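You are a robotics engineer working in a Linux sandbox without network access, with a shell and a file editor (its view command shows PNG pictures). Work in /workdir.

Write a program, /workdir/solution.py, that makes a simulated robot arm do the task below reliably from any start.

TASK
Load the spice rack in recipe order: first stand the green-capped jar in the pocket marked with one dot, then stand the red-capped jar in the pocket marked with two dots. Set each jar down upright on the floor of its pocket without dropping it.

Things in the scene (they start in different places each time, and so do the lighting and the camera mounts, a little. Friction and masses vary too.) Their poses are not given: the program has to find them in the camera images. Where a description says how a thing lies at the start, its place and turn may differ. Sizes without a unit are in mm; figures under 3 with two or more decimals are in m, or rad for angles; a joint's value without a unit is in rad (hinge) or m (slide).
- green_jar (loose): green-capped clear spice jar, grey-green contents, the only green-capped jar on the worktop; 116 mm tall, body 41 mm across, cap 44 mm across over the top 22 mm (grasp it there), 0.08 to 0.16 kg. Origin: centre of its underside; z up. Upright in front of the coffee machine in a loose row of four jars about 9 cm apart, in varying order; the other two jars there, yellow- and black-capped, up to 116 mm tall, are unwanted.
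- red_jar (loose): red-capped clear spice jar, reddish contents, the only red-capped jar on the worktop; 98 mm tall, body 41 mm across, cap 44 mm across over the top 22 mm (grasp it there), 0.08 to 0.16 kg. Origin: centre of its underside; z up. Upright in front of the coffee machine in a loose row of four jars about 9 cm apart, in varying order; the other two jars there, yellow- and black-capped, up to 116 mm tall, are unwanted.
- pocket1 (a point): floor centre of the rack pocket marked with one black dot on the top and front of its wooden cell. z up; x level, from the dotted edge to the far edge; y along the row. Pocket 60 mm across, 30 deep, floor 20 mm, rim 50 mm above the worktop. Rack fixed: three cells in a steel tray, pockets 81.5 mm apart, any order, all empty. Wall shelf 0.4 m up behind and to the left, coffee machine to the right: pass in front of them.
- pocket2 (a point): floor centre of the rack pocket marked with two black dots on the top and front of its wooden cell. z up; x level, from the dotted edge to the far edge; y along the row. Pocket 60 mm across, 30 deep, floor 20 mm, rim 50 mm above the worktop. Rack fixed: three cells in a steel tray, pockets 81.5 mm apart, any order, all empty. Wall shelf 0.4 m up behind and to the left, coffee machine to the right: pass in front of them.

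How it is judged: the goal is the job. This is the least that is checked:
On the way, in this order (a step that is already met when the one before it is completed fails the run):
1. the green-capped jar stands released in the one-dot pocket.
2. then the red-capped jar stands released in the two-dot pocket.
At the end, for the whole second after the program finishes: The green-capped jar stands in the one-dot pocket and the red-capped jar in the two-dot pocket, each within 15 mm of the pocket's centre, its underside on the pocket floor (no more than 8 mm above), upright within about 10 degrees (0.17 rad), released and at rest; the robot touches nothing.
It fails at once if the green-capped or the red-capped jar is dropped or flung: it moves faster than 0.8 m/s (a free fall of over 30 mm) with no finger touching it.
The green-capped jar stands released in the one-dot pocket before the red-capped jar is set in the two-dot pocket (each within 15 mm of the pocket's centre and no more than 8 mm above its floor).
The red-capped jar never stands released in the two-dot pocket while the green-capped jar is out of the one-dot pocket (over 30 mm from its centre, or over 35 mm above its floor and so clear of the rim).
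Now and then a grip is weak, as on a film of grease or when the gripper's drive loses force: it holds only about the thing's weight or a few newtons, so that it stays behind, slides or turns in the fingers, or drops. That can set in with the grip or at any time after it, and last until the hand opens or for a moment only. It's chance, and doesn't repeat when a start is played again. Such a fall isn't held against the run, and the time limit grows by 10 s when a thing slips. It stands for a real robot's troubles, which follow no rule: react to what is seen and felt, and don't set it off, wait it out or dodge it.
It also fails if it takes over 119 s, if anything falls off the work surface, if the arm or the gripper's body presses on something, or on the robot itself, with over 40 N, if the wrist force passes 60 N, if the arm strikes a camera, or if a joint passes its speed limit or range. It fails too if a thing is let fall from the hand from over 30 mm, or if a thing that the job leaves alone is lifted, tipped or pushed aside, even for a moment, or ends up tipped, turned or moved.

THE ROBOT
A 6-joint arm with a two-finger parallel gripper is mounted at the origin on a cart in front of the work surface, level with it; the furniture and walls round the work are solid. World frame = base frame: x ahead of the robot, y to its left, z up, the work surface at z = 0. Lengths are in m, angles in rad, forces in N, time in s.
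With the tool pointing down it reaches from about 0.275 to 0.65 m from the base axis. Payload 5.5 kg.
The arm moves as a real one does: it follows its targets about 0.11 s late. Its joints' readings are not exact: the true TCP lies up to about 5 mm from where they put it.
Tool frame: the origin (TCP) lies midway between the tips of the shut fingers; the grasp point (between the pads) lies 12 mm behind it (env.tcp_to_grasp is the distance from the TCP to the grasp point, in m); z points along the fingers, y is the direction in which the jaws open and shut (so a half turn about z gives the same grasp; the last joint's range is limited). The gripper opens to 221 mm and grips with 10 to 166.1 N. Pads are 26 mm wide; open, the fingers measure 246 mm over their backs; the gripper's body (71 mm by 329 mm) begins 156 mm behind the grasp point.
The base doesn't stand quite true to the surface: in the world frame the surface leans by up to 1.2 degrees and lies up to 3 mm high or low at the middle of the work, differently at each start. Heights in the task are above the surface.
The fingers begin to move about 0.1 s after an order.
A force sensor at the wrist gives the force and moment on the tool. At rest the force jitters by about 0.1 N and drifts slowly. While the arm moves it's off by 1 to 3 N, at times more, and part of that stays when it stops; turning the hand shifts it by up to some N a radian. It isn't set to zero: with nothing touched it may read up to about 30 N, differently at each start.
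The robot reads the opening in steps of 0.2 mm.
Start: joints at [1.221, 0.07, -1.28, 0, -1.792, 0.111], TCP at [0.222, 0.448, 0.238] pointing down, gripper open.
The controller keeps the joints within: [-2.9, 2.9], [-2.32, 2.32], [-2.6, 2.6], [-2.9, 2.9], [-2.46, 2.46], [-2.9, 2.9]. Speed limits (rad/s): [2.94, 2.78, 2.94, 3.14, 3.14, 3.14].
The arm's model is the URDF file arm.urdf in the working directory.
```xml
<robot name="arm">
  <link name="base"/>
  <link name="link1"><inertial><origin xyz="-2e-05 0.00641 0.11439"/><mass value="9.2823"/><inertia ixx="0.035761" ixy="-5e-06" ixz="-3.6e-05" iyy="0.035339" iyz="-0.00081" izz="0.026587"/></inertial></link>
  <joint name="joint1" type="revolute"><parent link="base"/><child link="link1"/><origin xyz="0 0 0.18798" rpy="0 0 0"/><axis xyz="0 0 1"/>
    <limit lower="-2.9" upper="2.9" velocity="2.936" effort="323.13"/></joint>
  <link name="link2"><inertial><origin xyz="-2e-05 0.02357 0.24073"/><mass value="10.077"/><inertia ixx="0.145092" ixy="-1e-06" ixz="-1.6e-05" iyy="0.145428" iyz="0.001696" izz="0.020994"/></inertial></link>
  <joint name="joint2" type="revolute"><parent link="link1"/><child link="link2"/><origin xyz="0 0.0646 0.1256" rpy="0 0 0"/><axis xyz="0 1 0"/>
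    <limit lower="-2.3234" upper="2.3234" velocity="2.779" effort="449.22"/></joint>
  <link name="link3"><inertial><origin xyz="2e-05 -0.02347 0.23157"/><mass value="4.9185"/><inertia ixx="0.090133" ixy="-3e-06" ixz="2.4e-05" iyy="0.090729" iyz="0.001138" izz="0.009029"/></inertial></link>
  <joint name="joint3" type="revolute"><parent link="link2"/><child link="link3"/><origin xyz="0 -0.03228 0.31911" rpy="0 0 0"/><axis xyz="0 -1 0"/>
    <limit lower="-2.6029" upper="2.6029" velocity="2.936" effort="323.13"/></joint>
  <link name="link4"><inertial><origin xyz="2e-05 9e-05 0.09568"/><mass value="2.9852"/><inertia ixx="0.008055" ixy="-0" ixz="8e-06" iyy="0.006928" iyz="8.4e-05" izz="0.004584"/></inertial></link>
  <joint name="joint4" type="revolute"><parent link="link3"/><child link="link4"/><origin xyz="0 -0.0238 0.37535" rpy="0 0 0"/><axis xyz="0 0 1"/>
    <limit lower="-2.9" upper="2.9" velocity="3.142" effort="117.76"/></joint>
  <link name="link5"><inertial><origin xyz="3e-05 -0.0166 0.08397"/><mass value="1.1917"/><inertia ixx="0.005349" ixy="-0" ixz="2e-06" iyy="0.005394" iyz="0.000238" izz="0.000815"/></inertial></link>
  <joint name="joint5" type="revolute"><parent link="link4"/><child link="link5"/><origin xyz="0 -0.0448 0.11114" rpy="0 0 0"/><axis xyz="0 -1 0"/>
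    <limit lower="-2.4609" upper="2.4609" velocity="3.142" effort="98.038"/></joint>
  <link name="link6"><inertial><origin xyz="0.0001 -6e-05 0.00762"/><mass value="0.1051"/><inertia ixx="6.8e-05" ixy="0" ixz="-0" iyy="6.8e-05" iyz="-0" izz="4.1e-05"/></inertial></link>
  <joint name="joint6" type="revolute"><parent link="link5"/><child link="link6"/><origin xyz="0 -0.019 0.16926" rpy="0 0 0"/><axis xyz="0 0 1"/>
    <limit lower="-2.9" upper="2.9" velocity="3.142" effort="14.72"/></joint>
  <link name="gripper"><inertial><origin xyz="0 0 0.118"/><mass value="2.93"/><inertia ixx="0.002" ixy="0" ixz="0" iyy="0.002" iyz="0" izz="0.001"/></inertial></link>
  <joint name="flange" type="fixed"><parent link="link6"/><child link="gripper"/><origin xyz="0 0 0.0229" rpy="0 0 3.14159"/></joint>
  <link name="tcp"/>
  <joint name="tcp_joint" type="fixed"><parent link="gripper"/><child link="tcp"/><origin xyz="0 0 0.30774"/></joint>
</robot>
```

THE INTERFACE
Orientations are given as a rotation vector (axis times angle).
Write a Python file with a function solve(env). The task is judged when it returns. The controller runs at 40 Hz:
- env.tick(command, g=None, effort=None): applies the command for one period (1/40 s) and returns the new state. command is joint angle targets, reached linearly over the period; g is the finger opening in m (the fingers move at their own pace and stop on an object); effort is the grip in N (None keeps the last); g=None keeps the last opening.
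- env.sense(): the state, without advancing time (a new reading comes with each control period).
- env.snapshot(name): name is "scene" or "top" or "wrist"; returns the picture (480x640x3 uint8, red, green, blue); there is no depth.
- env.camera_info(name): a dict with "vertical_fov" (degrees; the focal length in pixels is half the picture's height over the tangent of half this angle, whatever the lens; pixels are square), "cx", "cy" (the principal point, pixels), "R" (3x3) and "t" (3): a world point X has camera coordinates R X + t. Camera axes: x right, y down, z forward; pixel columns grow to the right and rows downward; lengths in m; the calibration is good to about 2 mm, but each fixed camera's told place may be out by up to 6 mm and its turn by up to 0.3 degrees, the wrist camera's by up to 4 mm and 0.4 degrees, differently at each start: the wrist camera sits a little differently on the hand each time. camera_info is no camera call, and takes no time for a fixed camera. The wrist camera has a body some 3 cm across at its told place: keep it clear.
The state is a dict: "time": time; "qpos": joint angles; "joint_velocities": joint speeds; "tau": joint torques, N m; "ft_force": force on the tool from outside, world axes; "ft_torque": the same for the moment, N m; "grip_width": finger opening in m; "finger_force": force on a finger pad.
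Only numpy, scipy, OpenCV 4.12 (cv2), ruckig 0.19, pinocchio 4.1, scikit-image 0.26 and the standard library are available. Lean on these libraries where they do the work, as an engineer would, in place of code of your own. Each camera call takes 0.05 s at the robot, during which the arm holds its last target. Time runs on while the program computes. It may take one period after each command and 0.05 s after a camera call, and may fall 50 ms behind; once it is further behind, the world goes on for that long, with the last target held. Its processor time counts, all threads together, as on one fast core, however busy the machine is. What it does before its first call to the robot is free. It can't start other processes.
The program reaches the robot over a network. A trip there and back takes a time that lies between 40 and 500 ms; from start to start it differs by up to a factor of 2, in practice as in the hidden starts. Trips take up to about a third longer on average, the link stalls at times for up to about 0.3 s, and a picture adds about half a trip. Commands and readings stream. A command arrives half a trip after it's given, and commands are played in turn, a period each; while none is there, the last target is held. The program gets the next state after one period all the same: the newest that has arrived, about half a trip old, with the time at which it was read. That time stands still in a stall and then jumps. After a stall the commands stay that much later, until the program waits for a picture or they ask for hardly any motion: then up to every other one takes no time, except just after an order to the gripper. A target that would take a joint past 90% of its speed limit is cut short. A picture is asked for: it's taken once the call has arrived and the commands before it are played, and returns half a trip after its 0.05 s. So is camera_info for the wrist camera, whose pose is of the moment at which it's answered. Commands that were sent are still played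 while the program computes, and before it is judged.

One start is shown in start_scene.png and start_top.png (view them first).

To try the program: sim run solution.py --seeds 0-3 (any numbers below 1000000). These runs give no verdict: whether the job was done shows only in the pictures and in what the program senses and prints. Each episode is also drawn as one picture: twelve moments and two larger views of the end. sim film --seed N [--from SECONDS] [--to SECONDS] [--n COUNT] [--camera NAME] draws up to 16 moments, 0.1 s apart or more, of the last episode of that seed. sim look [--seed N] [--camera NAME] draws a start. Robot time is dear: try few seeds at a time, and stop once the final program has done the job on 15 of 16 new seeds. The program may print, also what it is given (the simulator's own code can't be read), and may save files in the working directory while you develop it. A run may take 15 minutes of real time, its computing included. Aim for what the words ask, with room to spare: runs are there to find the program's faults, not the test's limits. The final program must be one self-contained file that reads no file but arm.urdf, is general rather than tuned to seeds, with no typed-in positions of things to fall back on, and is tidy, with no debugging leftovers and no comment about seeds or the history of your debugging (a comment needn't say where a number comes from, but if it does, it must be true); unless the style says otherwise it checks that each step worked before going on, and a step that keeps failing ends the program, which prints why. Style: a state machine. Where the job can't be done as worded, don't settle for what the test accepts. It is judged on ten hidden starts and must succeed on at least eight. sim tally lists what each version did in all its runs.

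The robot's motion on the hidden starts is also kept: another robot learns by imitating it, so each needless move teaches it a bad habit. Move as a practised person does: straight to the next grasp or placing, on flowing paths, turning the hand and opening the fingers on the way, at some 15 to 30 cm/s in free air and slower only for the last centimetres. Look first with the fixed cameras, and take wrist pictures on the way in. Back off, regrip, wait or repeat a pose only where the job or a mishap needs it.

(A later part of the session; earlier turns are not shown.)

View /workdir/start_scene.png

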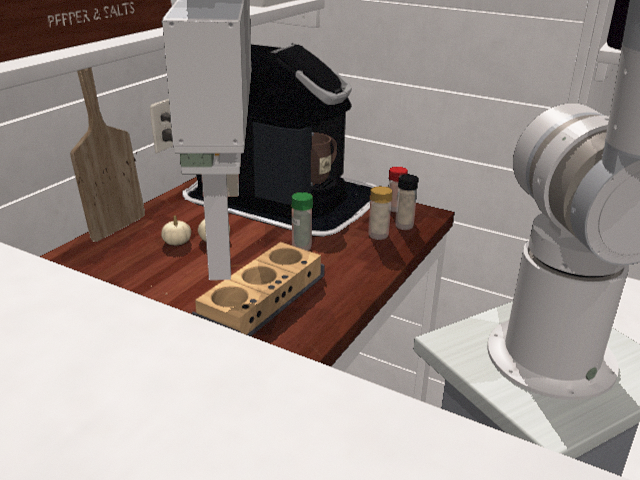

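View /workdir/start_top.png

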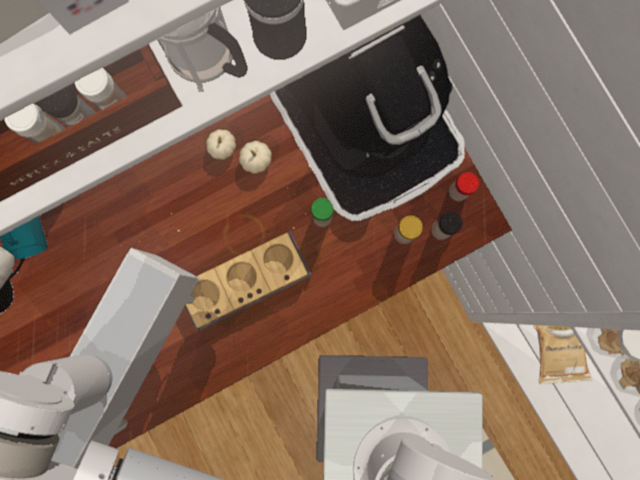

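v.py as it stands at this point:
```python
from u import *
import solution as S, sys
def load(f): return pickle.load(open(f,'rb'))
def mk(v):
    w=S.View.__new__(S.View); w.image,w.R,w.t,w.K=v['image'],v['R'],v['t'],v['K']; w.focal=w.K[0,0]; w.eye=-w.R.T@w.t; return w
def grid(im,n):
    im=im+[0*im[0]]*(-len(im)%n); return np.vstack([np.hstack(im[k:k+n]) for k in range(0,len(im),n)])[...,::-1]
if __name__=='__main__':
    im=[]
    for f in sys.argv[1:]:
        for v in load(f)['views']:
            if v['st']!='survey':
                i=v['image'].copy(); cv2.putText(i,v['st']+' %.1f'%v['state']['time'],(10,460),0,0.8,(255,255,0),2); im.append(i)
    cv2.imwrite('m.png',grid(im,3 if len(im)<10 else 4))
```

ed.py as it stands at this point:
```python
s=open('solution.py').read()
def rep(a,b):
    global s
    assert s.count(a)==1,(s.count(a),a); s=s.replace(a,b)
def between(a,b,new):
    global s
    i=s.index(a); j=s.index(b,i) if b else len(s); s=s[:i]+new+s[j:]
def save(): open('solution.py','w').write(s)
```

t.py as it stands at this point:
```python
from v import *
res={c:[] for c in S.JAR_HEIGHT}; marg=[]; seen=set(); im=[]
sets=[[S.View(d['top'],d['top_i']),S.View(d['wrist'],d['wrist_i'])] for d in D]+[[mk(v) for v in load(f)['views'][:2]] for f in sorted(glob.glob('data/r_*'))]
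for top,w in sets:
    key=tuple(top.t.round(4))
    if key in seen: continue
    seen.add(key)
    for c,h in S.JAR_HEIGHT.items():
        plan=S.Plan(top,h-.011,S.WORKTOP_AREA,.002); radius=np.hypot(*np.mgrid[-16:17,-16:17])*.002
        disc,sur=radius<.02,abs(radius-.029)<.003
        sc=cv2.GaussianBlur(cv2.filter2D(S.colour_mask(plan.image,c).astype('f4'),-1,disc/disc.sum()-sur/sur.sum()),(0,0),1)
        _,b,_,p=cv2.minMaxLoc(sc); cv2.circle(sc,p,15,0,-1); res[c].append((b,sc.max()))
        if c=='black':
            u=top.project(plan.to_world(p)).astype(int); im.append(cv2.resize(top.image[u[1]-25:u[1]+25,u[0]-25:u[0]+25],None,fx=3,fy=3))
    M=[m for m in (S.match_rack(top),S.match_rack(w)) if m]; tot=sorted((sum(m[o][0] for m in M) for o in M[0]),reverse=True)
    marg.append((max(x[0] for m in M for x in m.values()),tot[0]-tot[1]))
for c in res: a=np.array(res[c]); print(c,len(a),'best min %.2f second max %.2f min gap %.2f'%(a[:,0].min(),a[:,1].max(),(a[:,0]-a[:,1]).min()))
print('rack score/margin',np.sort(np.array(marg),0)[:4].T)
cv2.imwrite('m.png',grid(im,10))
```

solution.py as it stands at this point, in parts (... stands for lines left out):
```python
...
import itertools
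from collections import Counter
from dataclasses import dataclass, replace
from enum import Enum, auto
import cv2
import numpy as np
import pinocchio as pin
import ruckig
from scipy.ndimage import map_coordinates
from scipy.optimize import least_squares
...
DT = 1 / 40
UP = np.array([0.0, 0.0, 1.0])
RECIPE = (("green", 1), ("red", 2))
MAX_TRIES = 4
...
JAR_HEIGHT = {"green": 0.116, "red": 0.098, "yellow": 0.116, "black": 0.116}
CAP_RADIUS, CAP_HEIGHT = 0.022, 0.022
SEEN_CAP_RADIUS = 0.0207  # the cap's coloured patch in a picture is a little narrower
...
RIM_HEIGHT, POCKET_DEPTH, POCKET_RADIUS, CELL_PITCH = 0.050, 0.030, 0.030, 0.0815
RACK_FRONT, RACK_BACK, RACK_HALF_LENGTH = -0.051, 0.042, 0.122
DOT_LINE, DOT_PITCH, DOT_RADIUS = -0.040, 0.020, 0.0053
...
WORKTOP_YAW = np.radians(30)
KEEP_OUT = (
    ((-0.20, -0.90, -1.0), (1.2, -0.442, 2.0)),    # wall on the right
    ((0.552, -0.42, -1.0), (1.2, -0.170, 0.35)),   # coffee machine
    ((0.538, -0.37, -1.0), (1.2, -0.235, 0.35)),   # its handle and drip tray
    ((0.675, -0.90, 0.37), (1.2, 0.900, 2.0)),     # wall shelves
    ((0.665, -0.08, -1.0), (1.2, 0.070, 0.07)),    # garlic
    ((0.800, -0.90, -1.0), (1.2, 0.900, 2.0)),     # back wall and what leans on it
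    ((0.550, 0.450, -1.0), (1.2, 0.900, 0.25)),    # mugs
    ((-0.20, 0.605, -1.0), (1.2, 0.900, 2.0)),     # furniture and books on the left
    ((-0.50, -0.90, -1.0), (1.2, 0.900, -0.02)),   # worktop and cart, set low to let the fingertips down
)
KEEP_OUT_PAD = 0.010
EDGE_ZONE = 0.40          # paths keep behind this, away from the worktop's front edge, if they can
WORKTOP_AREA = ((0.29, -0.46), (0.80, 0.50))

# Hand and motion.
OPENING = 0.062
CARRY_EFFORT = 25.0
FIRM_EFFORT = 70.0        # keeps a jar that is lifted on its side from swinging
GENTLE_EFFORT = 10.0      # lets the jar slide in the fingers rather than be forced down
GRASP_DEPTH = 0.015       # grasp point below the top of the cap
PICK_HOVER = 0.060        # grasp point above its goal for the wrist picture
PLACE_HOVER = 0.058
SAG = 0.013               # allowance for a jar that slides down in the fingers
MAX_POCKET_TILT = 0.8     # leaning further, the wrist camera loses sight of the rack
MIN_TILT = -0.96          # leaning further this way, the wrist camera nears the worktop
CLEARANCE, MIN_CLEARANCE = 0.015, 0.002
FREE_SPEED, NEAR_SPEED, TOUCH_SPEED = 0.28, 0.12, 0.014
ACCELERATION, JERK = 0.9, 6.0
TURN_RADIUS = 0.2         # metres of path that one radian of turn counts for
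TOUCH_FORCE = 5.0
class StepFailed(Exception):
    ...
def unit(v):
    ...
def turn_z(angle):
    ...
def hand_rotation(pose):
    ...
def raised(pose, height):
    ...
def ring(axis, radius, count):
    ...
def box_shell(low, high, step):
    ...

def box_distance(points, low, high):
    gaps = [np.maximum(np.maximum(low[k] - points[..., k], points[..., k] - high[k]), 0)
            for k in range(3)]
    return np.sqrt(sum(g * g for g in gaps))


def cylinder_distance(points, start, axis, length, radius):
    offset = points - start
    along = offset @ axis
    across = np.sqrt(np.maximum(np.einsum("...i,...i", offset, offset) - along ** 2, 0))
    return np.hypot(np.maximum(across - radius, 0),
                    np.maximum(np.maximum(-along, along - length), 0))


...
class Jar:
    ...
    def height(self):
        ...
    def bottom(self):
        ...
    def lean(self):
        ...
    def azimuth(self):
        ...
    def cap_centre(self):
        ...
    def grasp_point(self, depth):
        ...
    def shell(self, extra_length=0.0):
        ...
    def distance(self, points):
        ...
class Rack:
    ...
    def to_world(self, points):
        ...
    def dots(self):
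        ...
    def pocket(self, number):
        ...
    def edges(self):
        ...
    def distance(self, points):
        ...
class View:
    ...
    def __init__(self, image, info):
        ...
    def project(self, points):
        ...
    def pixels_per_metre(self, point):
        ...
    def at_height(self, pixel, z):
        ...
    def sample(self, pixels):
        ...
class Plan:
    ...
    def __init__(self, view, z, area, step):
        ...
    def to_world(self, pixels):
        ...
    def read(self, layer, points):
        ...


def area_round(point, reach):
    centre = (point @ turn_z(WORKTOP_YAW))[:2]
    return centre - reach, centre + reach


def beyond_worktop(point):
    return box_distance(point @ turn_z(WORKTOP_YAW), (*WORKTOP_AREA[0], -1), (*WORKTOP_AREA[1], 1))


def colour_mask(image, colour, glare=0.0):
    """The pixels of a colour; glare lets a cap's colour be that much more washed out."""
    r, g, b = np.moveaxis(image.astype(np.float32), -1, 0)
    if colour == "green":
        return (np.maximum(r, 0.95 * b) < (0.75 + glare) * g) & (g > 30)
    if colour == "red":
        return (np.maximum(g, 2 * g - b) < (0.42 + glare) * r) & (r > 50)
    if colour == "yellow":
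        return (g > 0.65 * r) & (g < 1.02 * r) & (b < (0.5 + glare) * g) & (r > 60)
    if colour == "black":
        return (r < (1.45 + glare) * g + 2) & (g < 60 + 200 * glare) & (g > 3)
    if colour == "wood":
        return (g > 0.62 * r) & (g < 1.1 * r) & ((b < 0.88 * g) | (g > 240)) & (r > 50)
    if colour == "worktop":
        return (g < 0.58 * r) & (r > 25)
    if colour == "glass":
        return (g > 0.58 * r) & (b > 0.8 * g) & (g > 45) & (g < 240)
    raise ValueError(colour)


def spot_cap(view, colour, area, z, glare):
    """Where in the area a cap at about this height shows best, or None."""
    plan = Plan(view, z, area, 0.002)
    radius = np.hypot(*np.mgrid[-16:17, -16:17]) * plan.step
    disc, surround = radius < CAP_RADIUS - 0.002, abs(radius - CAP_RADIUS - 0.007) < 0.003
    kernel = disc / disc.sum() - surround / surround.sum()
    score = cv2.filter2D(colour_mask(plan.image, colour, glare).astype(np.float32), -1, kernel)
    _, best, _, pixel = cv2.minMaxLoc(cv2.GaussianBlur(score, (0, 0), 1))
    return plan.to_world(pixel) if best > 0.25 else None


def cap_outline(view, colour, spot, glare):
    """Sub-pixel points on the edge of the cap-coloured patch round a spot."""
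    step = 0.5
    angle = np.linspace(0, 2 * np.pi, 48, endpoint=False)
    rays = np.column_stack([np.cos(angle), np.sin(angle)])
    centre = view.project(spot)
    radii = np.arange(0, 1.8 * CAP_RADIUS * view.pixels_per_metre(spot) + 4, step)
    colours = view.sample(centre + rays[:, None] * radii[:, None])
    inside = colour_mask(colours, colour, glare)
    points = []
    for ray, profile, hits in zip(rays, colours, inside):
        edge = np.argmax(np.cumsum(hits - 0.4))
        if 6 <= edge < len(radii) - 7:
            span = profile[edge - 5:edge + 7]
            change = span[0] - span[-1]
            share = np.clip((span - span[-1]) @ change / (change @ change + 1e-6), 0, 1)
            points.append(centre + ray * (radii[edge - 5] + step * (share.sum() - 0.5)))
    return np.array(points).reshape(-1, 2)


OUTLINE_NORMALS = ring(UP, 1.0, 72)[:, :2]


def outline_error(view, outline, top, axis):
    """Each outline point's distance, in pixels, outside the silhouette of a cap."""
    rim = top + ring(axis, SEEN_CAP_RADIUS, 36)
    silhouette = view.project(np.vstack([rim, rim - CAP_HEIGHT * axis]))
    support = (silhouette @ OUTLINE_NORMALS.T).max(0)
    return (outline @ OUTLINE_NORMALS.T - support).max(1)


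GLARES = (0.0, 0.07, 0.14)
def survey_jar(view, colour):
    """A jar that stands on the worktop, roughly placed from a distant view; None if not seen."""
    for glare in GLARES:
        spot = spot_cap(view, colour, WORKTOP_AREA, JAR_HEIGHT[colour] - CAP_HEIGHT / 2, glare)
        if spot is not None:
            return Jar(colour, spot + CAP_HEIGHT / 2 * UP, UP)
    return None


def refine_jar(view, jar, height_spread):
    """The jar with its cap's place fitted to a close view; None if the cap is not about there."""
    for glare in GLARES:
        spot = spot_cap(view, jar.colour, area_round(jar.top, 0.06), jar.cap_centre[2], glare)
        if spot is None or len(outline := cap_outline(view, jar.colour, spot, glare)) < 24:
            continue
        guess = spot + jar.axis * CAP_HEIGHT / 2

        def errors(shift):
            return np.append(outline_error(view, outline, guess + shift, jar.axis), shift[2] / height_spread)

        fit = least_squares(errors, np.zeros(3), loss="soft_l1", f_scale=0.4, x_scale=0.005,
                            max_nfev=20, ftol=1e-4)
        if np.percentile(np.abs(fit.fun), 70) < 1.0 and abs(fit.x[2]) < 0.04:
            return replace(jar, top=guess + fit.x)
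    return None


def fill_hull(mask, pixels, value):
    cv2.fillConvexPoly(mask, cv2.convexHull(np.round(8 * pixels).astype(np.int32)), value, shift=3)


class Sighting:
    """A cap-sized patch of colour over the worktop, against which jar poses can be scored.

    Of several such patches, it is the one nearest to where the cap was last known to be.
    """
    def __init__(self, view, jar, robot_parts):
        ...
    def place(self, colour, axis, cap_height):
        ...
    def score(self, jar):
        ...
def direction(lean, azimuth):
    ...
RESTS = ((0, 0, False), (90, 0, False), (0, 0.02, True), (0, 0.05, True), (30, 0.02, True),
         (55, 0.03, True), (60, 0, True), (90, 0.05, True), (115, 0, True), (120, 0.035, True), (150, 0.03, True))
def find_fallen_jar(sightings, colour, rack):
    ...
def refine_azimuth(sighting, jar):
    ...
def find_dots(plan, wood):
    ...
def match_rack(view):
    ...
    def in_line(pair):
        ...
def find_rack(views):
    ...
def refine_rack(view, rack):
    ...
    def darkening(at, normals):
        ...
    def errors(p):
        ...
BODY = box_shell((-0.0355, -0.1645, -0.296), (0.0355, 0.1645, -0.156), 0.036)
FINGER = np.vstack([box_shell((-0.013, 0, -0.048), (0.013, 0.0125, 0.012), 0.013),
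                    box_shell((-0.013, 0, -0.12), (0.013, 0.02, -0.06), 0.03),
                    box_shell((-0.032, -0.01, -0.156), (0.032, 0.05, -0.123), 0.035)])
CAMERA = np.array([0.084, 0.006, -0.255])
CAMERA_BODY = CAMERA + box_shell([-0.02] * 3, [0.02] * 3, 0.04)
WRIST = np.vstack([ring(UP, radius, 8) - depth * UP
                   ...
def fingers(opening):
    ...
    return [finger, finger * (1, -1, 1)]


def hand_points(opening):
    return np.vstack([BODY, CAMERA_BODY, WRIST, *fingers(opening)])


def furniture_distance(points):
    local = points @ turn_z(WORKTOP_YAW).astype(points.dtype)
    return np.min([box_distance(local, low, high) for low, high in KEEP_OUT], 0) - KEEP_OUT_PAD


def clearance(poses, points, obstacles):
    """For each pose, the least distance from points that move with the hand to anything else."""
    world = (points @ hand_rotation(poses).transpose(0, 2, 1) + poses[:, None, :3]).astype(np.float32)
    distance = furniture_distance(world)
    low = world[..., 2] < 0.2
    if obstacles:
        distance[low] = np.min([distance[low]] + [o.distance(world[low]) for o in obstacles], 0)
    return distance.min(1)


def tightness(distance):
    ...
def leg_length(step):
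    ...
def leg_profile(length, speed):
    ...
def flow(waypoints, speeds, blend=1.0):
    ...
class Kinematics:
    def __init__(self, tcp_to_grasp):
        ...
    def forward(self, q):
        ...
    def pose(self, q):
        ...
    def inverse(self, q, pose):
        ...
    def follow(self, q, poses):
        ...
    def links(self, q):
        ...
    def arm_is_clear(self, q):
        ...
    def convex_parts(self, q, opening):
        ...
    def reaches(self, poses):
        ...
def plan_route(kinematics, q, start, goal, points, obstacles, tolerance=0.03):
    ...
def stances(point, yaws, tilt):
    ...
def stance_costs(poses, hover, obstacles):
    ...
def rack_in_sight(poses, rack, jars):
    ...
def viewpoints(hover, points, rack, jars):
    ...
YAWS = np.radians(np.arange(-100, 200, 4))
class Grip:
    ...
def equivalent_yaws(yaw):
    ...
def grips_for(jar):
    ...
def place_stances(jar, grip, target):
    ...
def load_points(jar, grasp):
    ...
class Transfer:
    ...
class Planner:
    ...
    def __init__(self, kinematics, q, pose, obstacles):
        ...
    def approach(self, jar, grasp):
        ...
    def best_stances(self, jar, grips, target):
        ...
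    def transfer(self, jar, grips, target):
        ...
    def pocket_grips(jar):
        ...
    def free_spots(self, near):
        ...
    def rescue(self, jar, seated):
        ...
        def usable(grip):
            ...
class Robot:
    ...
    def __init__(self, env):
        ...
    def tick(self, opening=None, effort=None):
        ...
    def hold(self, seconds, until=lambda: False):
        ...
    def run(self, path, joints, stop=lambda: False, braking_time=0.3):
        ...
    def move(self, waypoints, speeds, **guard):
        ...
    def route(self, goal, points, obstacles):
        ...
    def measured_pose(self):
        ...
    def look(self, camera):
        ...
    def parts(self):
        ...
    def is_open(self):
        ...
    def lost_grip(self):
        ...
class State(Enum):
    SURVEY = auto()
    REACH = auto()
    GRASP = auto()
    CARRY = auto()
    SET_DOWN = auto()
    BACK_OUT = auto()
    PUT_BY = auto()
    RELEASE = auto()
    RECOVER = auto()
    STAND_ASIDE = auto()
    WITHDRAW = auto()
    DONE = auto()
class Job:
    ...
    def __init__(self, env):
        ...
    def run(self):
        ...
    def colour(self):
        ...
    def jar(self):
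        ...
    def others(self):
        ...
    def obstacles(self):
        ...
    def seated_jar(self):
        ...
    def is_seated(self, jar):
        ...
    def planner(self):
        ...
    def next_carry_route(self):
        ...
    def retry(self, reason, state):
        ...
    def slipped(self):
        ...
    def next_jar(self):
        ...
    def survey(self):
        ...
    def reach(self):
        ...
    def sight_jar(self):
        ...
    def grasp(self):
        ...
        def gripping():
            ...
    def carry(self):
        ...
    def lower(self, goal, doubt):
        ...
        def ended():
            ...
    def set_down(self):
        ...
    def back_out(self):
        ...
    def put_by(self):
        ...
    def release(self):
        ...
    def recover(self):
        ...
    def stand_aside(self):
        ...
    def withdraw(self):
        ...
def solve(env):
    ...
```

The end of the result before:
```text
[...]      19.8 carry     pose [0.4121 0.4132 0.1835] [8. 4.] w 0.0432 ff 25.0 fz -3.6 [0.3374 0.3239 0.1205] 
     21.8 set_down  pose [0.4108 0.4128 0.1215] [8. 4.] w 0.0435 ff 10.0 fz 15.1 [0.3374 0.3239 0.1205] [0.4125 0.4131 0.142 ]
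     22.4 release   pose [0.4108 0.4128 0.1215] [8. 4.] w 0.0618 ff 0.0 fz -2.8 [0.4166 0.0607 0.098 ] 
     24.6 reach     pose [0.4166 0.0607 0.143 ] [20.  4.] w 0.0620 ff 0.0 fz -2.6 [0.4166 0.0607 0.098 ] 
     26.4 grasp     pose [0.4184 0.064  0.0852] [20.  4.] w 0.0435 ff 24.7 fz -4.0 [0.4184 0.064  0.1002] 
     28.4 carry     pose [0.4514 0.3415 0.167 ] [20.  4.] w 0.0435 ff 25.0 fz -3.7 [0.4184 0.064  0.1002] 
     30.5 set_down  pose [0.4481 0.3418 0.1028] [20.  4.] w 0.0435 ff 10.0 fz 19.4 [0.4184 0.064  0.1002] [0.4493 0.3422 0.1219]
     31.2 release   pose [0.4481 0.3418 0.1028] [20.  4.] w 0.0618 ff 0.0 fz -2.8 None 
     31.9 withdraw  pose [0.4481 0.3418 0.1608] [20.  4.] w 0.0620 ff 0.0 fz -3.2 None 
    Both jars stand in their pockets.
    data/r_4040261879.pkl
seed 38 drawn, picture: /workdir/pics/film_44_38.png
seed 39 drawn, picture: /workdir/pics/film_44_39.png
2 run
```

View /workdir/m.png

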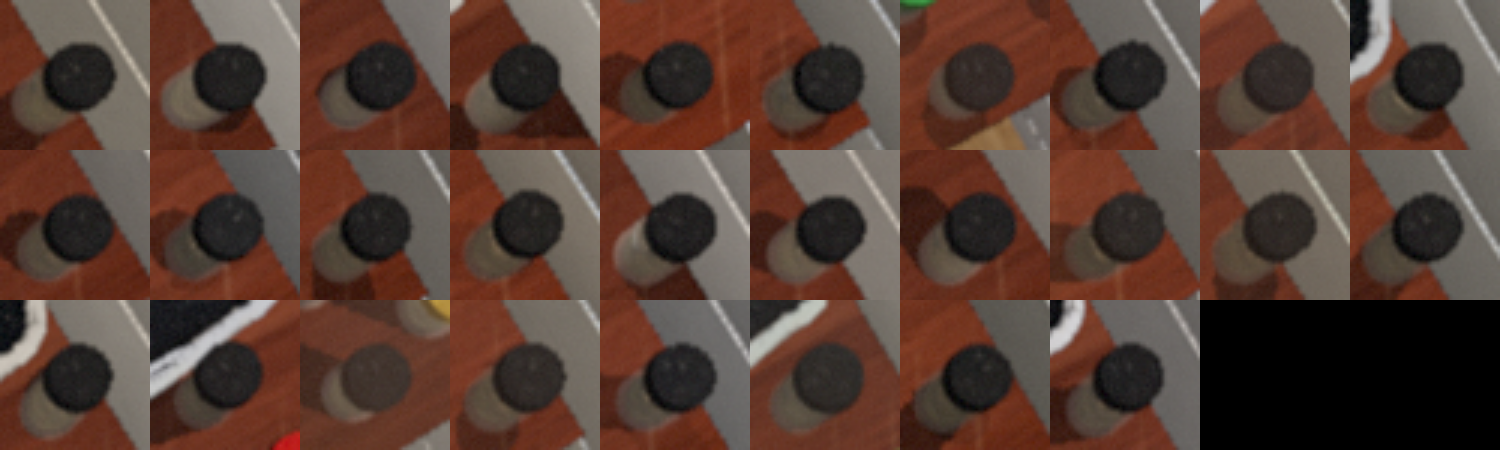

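```bash
cd /workdir; cat > t2.py <<'E'
from v import *
L=load('data/r_3584149570.pkl'); V=L['views']
s=[v for v in V if v['st']=='set_down'][-1]; r=[v for v in V if v['st']=='release'][-1]
seat=S.Jar('red',np.array([0.3947,0.1487,0.1145]),S.UP)
print(S.refine_jar(mk(r),seat,.008), r['mpose'], S.refine_jar(mk(s),S.Jar('red',s['mpose'][:3]+.015*S.UP,S.UP),.008),s['mpose'])
im=[s['image'],r['image'].copy()]
for g in S.GLARES:
    sp=S.spot_cap(mk(r),'red',S.area_round(seat.top,.06),.1035,g); o=S.cap_outline(mk(r),'red',sp,g); print(sp,len(o))
    if g==0:
        for a in o: im[1][int(a[1]),int(a[0])]=(0,255,255)
cv2.imwrite('m.png',grid([cv2.resize(i[150:380,170:480],None,fx=3,fy=3) for i in im],2))
E
python t2.py; sed -i "s/res\[c\].append((b,sc.max()))/res[c].append((b,sc.max())); c=='black' and print((RC@plan.to_world(cv2.minMaxLoc(sc)[3]))[:2].round(2),round(float(sc.max()),2),end=' ')/; /cv2.imwrite/d" t.py; python t.py
```

View /workdir/m.png

```text
None [0.3934 0.1476 0.0995 0.0003 0.0695] None [ 0.371   0.1487  0.1615 -0.0011  0.0717]
[0.3902 0.1484 0.1035] 48
[0.3902 0.1484 0.1035] 48
[0.3902 0.1484 0.1035] 48
[ 0.62 -0.42] 0.58 [ 0.63 -0.43] 0.55 [ 0.62 -0.43] 0.6 [0.76 0.4 ] 0.58 [ 0.62 -0.43] 0.57 [ 0.62 -0.42] 0.56 [ 0.63 -0.43] 0.64 [ 0.62 -0.43] 0.54 [ 0.62 -0.43] 0.61 [ 0.63 -0.43] 0.53 [ 0.63 -0.42] 0.6 [ 0.63 -0.42] 0.57 [ 0.64 -0.43] 0.57 [ 0.63 -0.43] 0.53 [ 0.62 -0.43] 0.56 [ 0.63 -0.43] 0.57 [ 0.63 -0.42] 0.58 [ 0.63 -0.43] 0.59 [ 0.62 -0.43] 0.57 [ 0.62 -0.43] 0.56 [ 0.63 -0.42] 0.6 [ 0.63 -0.43] 0.62 [ 0.62 -0.43] 0.59 [ 0.64 -0.43] 0.62 [ 0.63 -0.43] 0.58 [ 0.62 -0.43] 0.6 [ 0.63 -0.42] 0.62 [0.73 0.21] 0.75 [ 0.63 -0.44] 0.56 [ 0.62 -0.43] 0.58 green 30 best min 0.95 second max 0.01 min gap 0.95
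red 30 best min 0.96 second max 0.01 min gap 0.96
yellow 30 best min 0.96 second max 0.08 min gap 0.89
black 30 best min 0.88 second max 0.75 min gap 0.23
rack score/margin [[7.1111 9.3177 9.3811 9.4722]
 [2.5134 3.4776 4.9979 5.    ]]
```

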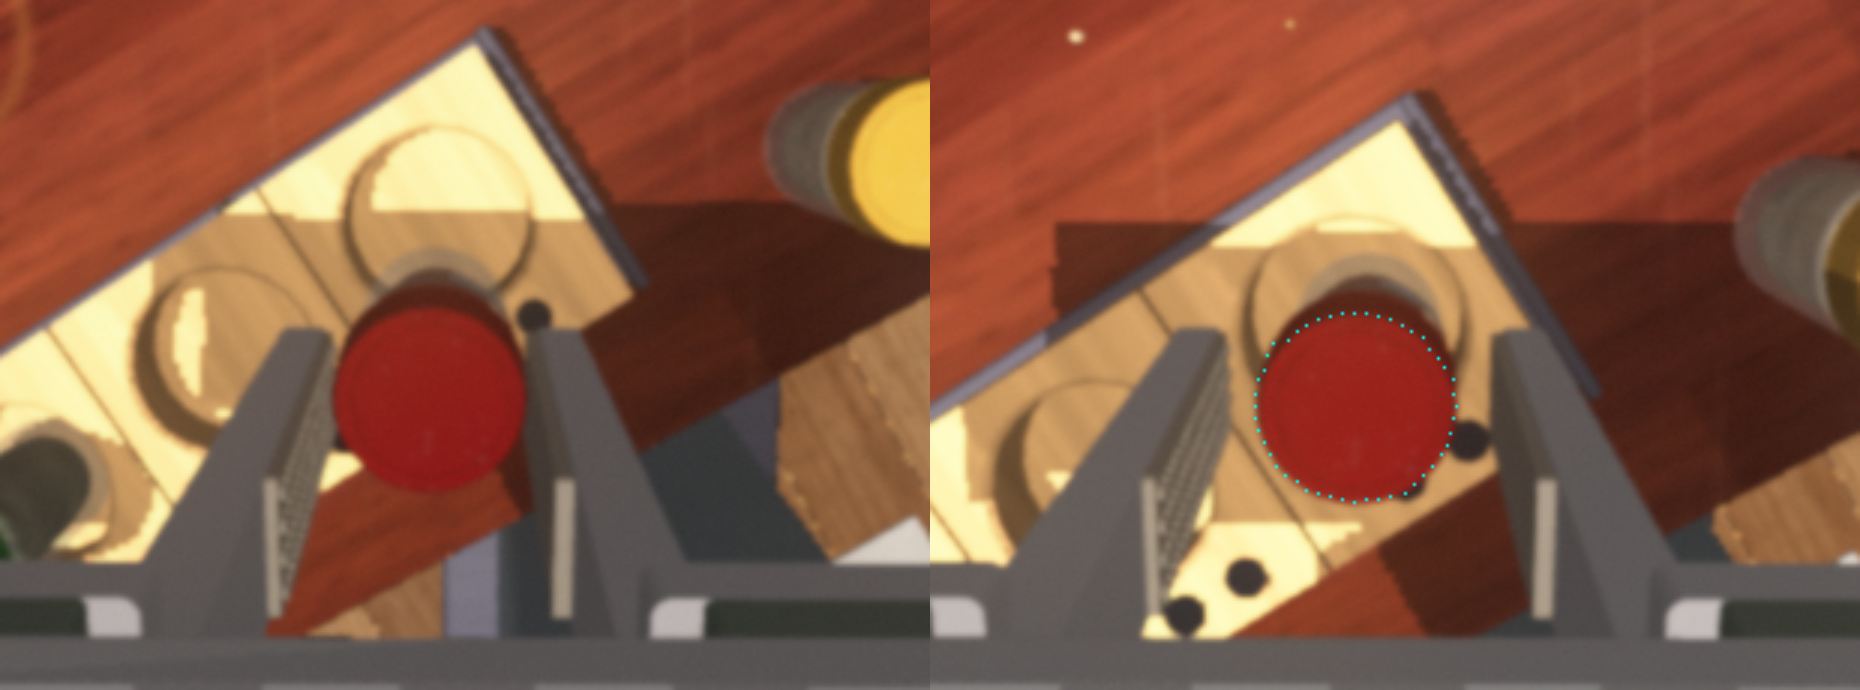

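```bash
cd /workdir; python - <<'E'
from ed import *
rep('''def spot_cap(view, colour, area, z, glare):
    """Where in the area a cap at about this height shows best, or None."""''','''def spot_cap(view, colour, area, z, glare, least_score):
    """Where in the area, clear of the furniture, a cap at about this height shows best; or None."""''')
between("    _, best, _, pixel = cv2.minMaxLoc","\n\ndef cap_outline",'''    score = cv2.GaussianBlur(score, (0, 0), 1)
    rows, columns = np.nonzero(score > least_score)
    spots = plan.to_world(np.column_stack([columns, rows]))
    scores = score[rows, columns] * (furniture_distance(spots) > 0)
    return spots[scores.argmax()] if scores.any() else None
''')
rep('''def outline_error(view, outline, top, axis):
    """Each outline point's distance, in pixels, outside the silhouette of a cap."""''','''def outline_error(view, outline, top, axis, side):
    """Each outline point's distance, in pixels, outside the silhouette of a cap with a side this high."""''')
rep("rim - CAP_HEIGHT * axis]))\n    support","rim - side * axis]))\n    support")
rep("spot_cap(view, colour, WORKTOP_AREA, JAR_HEIGHT[colour] - CAP_HEIGHT / 2, glare)","spot_cap(view, colour, OPEN_AREA, JAR_HEIGHT[colour] - CAP_HEIGHT / 2, glare, 0.5)")
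rep("(0.80, 0.50))\n","(0.80, 0.50))\nOPEN_AREA = ((0.29, -0.46), (0.68, 0.50))    # the part of it in front of the shelves\n")
between("def refine_jar","def fill_hull",'''def refine_jar(view, jar, height_spread):
    """The jar with its cap's place fitted to a close view; None if the cap is not about there.

    In deep shade the cap's side loses its colour, so failing all else only the top face is fitted.
    """
    for side, glare in itertools.product((CAP_HEIGHT, 0), GLARES):
        spot = spot_cap(view, jar.colour, area_round(jar.top, 0.06), jar.cap_centre[2], glare, 0.25)
        if spot is None or len(outline := cap_outline(view, jar.colour, spot, glare)) < 24:
            continue
        guess = spot + jar.axis * CAP_HEIGHT / 2

        def errors(shift):
            return np.append(outline_error(view, outline, guess + shift, jar.axis, side), shift[2] / height_spread)

''' + s[s.index('        fit = least_squares(errors, np.zeros(3)'):s.index('def fill_hull')] if False else '''def refine_jar(view, jar, height_spread):
    """The jar with its cap's place fitted to a close view; None if the cap is not about there.

    In deep shade the cap's side loses its colour, so failing all else only the top face is fitted.
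    """
    for side, glare in itertools.product((CAP_HEIGHT, 0), GLARES):
        spot = spot_cap(view, jar.colour, area_round(jar.top, 0.06), jar.cap_centre[2], glare, 0.25)
        if spot is None or len(outline := cap_outline(view, jar.colour, spot, glare)) < 24:
            continue
        guess = spot + jar.axis * CAP_HEIGHT / 2

        def errors(shift):
            return np.append(outline_error(view, outline, guess + shift, jar.axis, side), shift[2] / height_spread)

        fit = least_squares(errors, np.zeros(3), loss="soft_l1", f_scale=0.4, x_scale=0.005,
                            max_nfev=20, ftol=1e-4)
        if np.percentile(np.abs(fit.fun), 70) < 0.8 and abs(fit.x[2]) < 0.04:
            return replace(jar, top=guess + fit.x)
    return None


''')
import ed
fd=ed.s[ed.s.index("def furniture_distance"):ed.s.index("def clearance")]
rep(fd,""); rep("def cylinder_distance",fd+"def cylinder_distance")
bw=ed.s[ed.s.index("def beyond_worktop"):ed.s.index("def colour_mask")]
rep(bw,""); rep("def cylinder_distance",bw+"def cylinder_distance")
save()
E
cat > t.py <<'E'
from v import *
bad=0;n=0; dz=[]
for f in sorted(glob.glob('data/r_*')):
    V=load(f)['views']; out=[]
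    J={c:S.survey_jar(mk(V[0]),c) for c in S.JAR_HEIGHT}
    if None in J.values() or (RC@J['black'].top)[1]>-.2: print('survey?',f)
    for v in V:
        if v['st'] in('grasp','set_down','release') and v['pose'][2]>.075 and not .086<v['pose'][2]<.088:
            h=v['mpose'][:3]; top=h+S.UP*(-.045 if v['st']=='grasp' else .015)
            r=[(c,S.refine_jar(mk(v),S.Jar(c,top,S.UP),.008)) for c in ('green','red')]
            r=[(c,j) for c,j in r if j and np.linalg.norm((j.top-top)[:2])<.03]; n+=1
            if not r: print(f,v['st'],v['state']['grip_width'])
            elif v['st']=='grasp': dz.append((r[0][1].top-top)[2])
print(n,np.percentile(dz,[0,5,50,95,100]))
E
OMP_NUM_THREADS=1 python t.py; python t2.py 2>&1 | head -1; awk 'length>120' solution.py; python -m pyflakes solution.py 2>&1 | head; sed -n 1,75p solution.py
```

```text
data/r_22253414.pkl set_down 0.00047
data/r_782805765.pkl set_down 0.00047
data/r_99664112.pkl set_down 0.018564999999999998
184 [-0.0098 -0.0057  0.0019  0.0069  0.008 ]
Jar(colour='red', top=array([0.3927, 0.148 , 0.1143]), axis=array([0., 0., 1.])) [0.3934 0.1476 0.0995 0.0003 0.0695] Jar(colour='red', top=array([0.3702, 0.1487, 0.1689]), axis=array([0., 0., 1.])) [ 0.371   0.1487  0.1615 -0.0011  0.0717]
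"""Load the spice rack: the green jar into pocket 1, then the red jar into pocket 2.

A hand pose is (x, y, z, yaw, tilt): the grasp point, the heading of the tool's x axis, and
the lean about the jaw axis, which stays level. A positive tilt leans the hand away from
its camera's side.
"""
import itertools
from collections import Counter
from dataclasses import dataclass, replace
from enum import Enum, auto

import cv2
import numpy as np
import pinocchio as pin
import ruckig
from scipy.ndimage import map_coordinates
from scipy.optimize import least_squares

cv2.setNumThreads(0)

DT = 1 / 40
UP = np.array([0.0, 0.0, 1.0])
RECIPE = (("green", 1), ("red", 2))
MAX_TRIES = 4

# Jars. The unwanted ones are taken at their greatest height.
JAR_HEIGHT = {"green": 0.116, "red": 0.098, "yellow": 0.116, "black": 0.116}
CAP_RADIUS, CAP_HEIGHT = 0.022, 0.022
SEEN_CAP_RADIUS = 0.0207  # the cap's coloured patch in a picture is a little narrower

# Rack, in its own frame: origin at the middle of the middle pocket's rim.
RIM_HEIGHT, POCKET_DEPTH, POCKET_RADIUS, CELL_PITCH = 0.050, 0.030, 0.030, 0.0815
RACK_FRONT, RACK_BACK, RACK_HALF_LENGTH = -0.051, 0.042, 0.122
DOT_LINE, DOT_PITCH, DOT_RADIUS = -0.040, 0.020, 0.0053

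# Fixed furniture to keep out of: boxes (low corner, high corner) along the worktop's axes.
WORKTOP_YAW = np.radians(30)
KEEP_OUT = (
    ((-0.20, -0.90, -1.0), (1.2, -0.442, 2.0)),    # wall on the right
    ((0.552, -0.42, -1.0), (1.2, -0.170, 0.35)),   # coffee machine
    ((0.538, -0.37, -1.0), (1.2, -0.235, 0.35)),   # its handle and drip tray
    ((0.675, -0.90, 0.37), (1.2, 0.900, 2.0)),     # wall shelves
    ((0.665, -0.08, -1.0), (1.2, 0.070, 0.07)),    # garlic
    ((0.800, -0.90, -1.0), (1.2, 0.900, 2.0)),     # back wall and what leans on it
    ((0.550, 0.450, -1.0), (1.2, 0.900, 0.25)),    # mugs
    ((-0.20, 0.605, -1.0), (1.2, 0.900, 2.0)),     # furniture and books on the left
    ((-0.50, -0.90, -1.0), (1.2, 0.900, -0.02)),   # worktop and cart, set low to let the fingertips down
)
KEEP_OUT_PAD = 0.010
EDGE_ZONE = 0.40          # paths keep behind this, away from the worktop's front edge, if they can
WORKTOP_AREA = ((0.29, -0.46), (0.80, 0.50))
OPEN_AREA = ((0.29, -0.46), (0.68, 0.50))    # the part of it in front of the shelves

# Hand and motion.
OPENING = 0.062
CARRY_EFFORT = 25.0
FIRM_EFFORT = 70.0        # keeps a jar that is lifted on its side from swinging
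GENTLE_EFFORT = 10.0      # lets the jar slide in the fingers rather than be forced down
GRASP_DEPTH = 0.015       # grasp point below the top of the cap
PICK_HOVER = 0.060        # grasp point above its goal for the wrist picture
PLACE_HOVER = 0.058
SAG = 0.013               # allowance for a jar that slides down in the fingers
MAX_POCKET_TILT = 0.8     # leaning further, the wrist camera loses sight of the rack
MIN_TILT = -0.96          # leaning further this way, the wrist camera nears the worktop
CLEARANCE, MIN_CLEARANCE = 0.015, 0.002
FREE_SPEED, NEAR_SPEED, TOUCH_SPEED = 0.28, 0.12, 0.014
ACCELERATION, JERK = 0.9, 6.0
TURN_RADIUS = 0.2         # metres of path that one radian of turn counts for
TOUCH_FORCE = 5.0


class StepFailed(Exception):
    """A step cannot be done; the message says why."""
```

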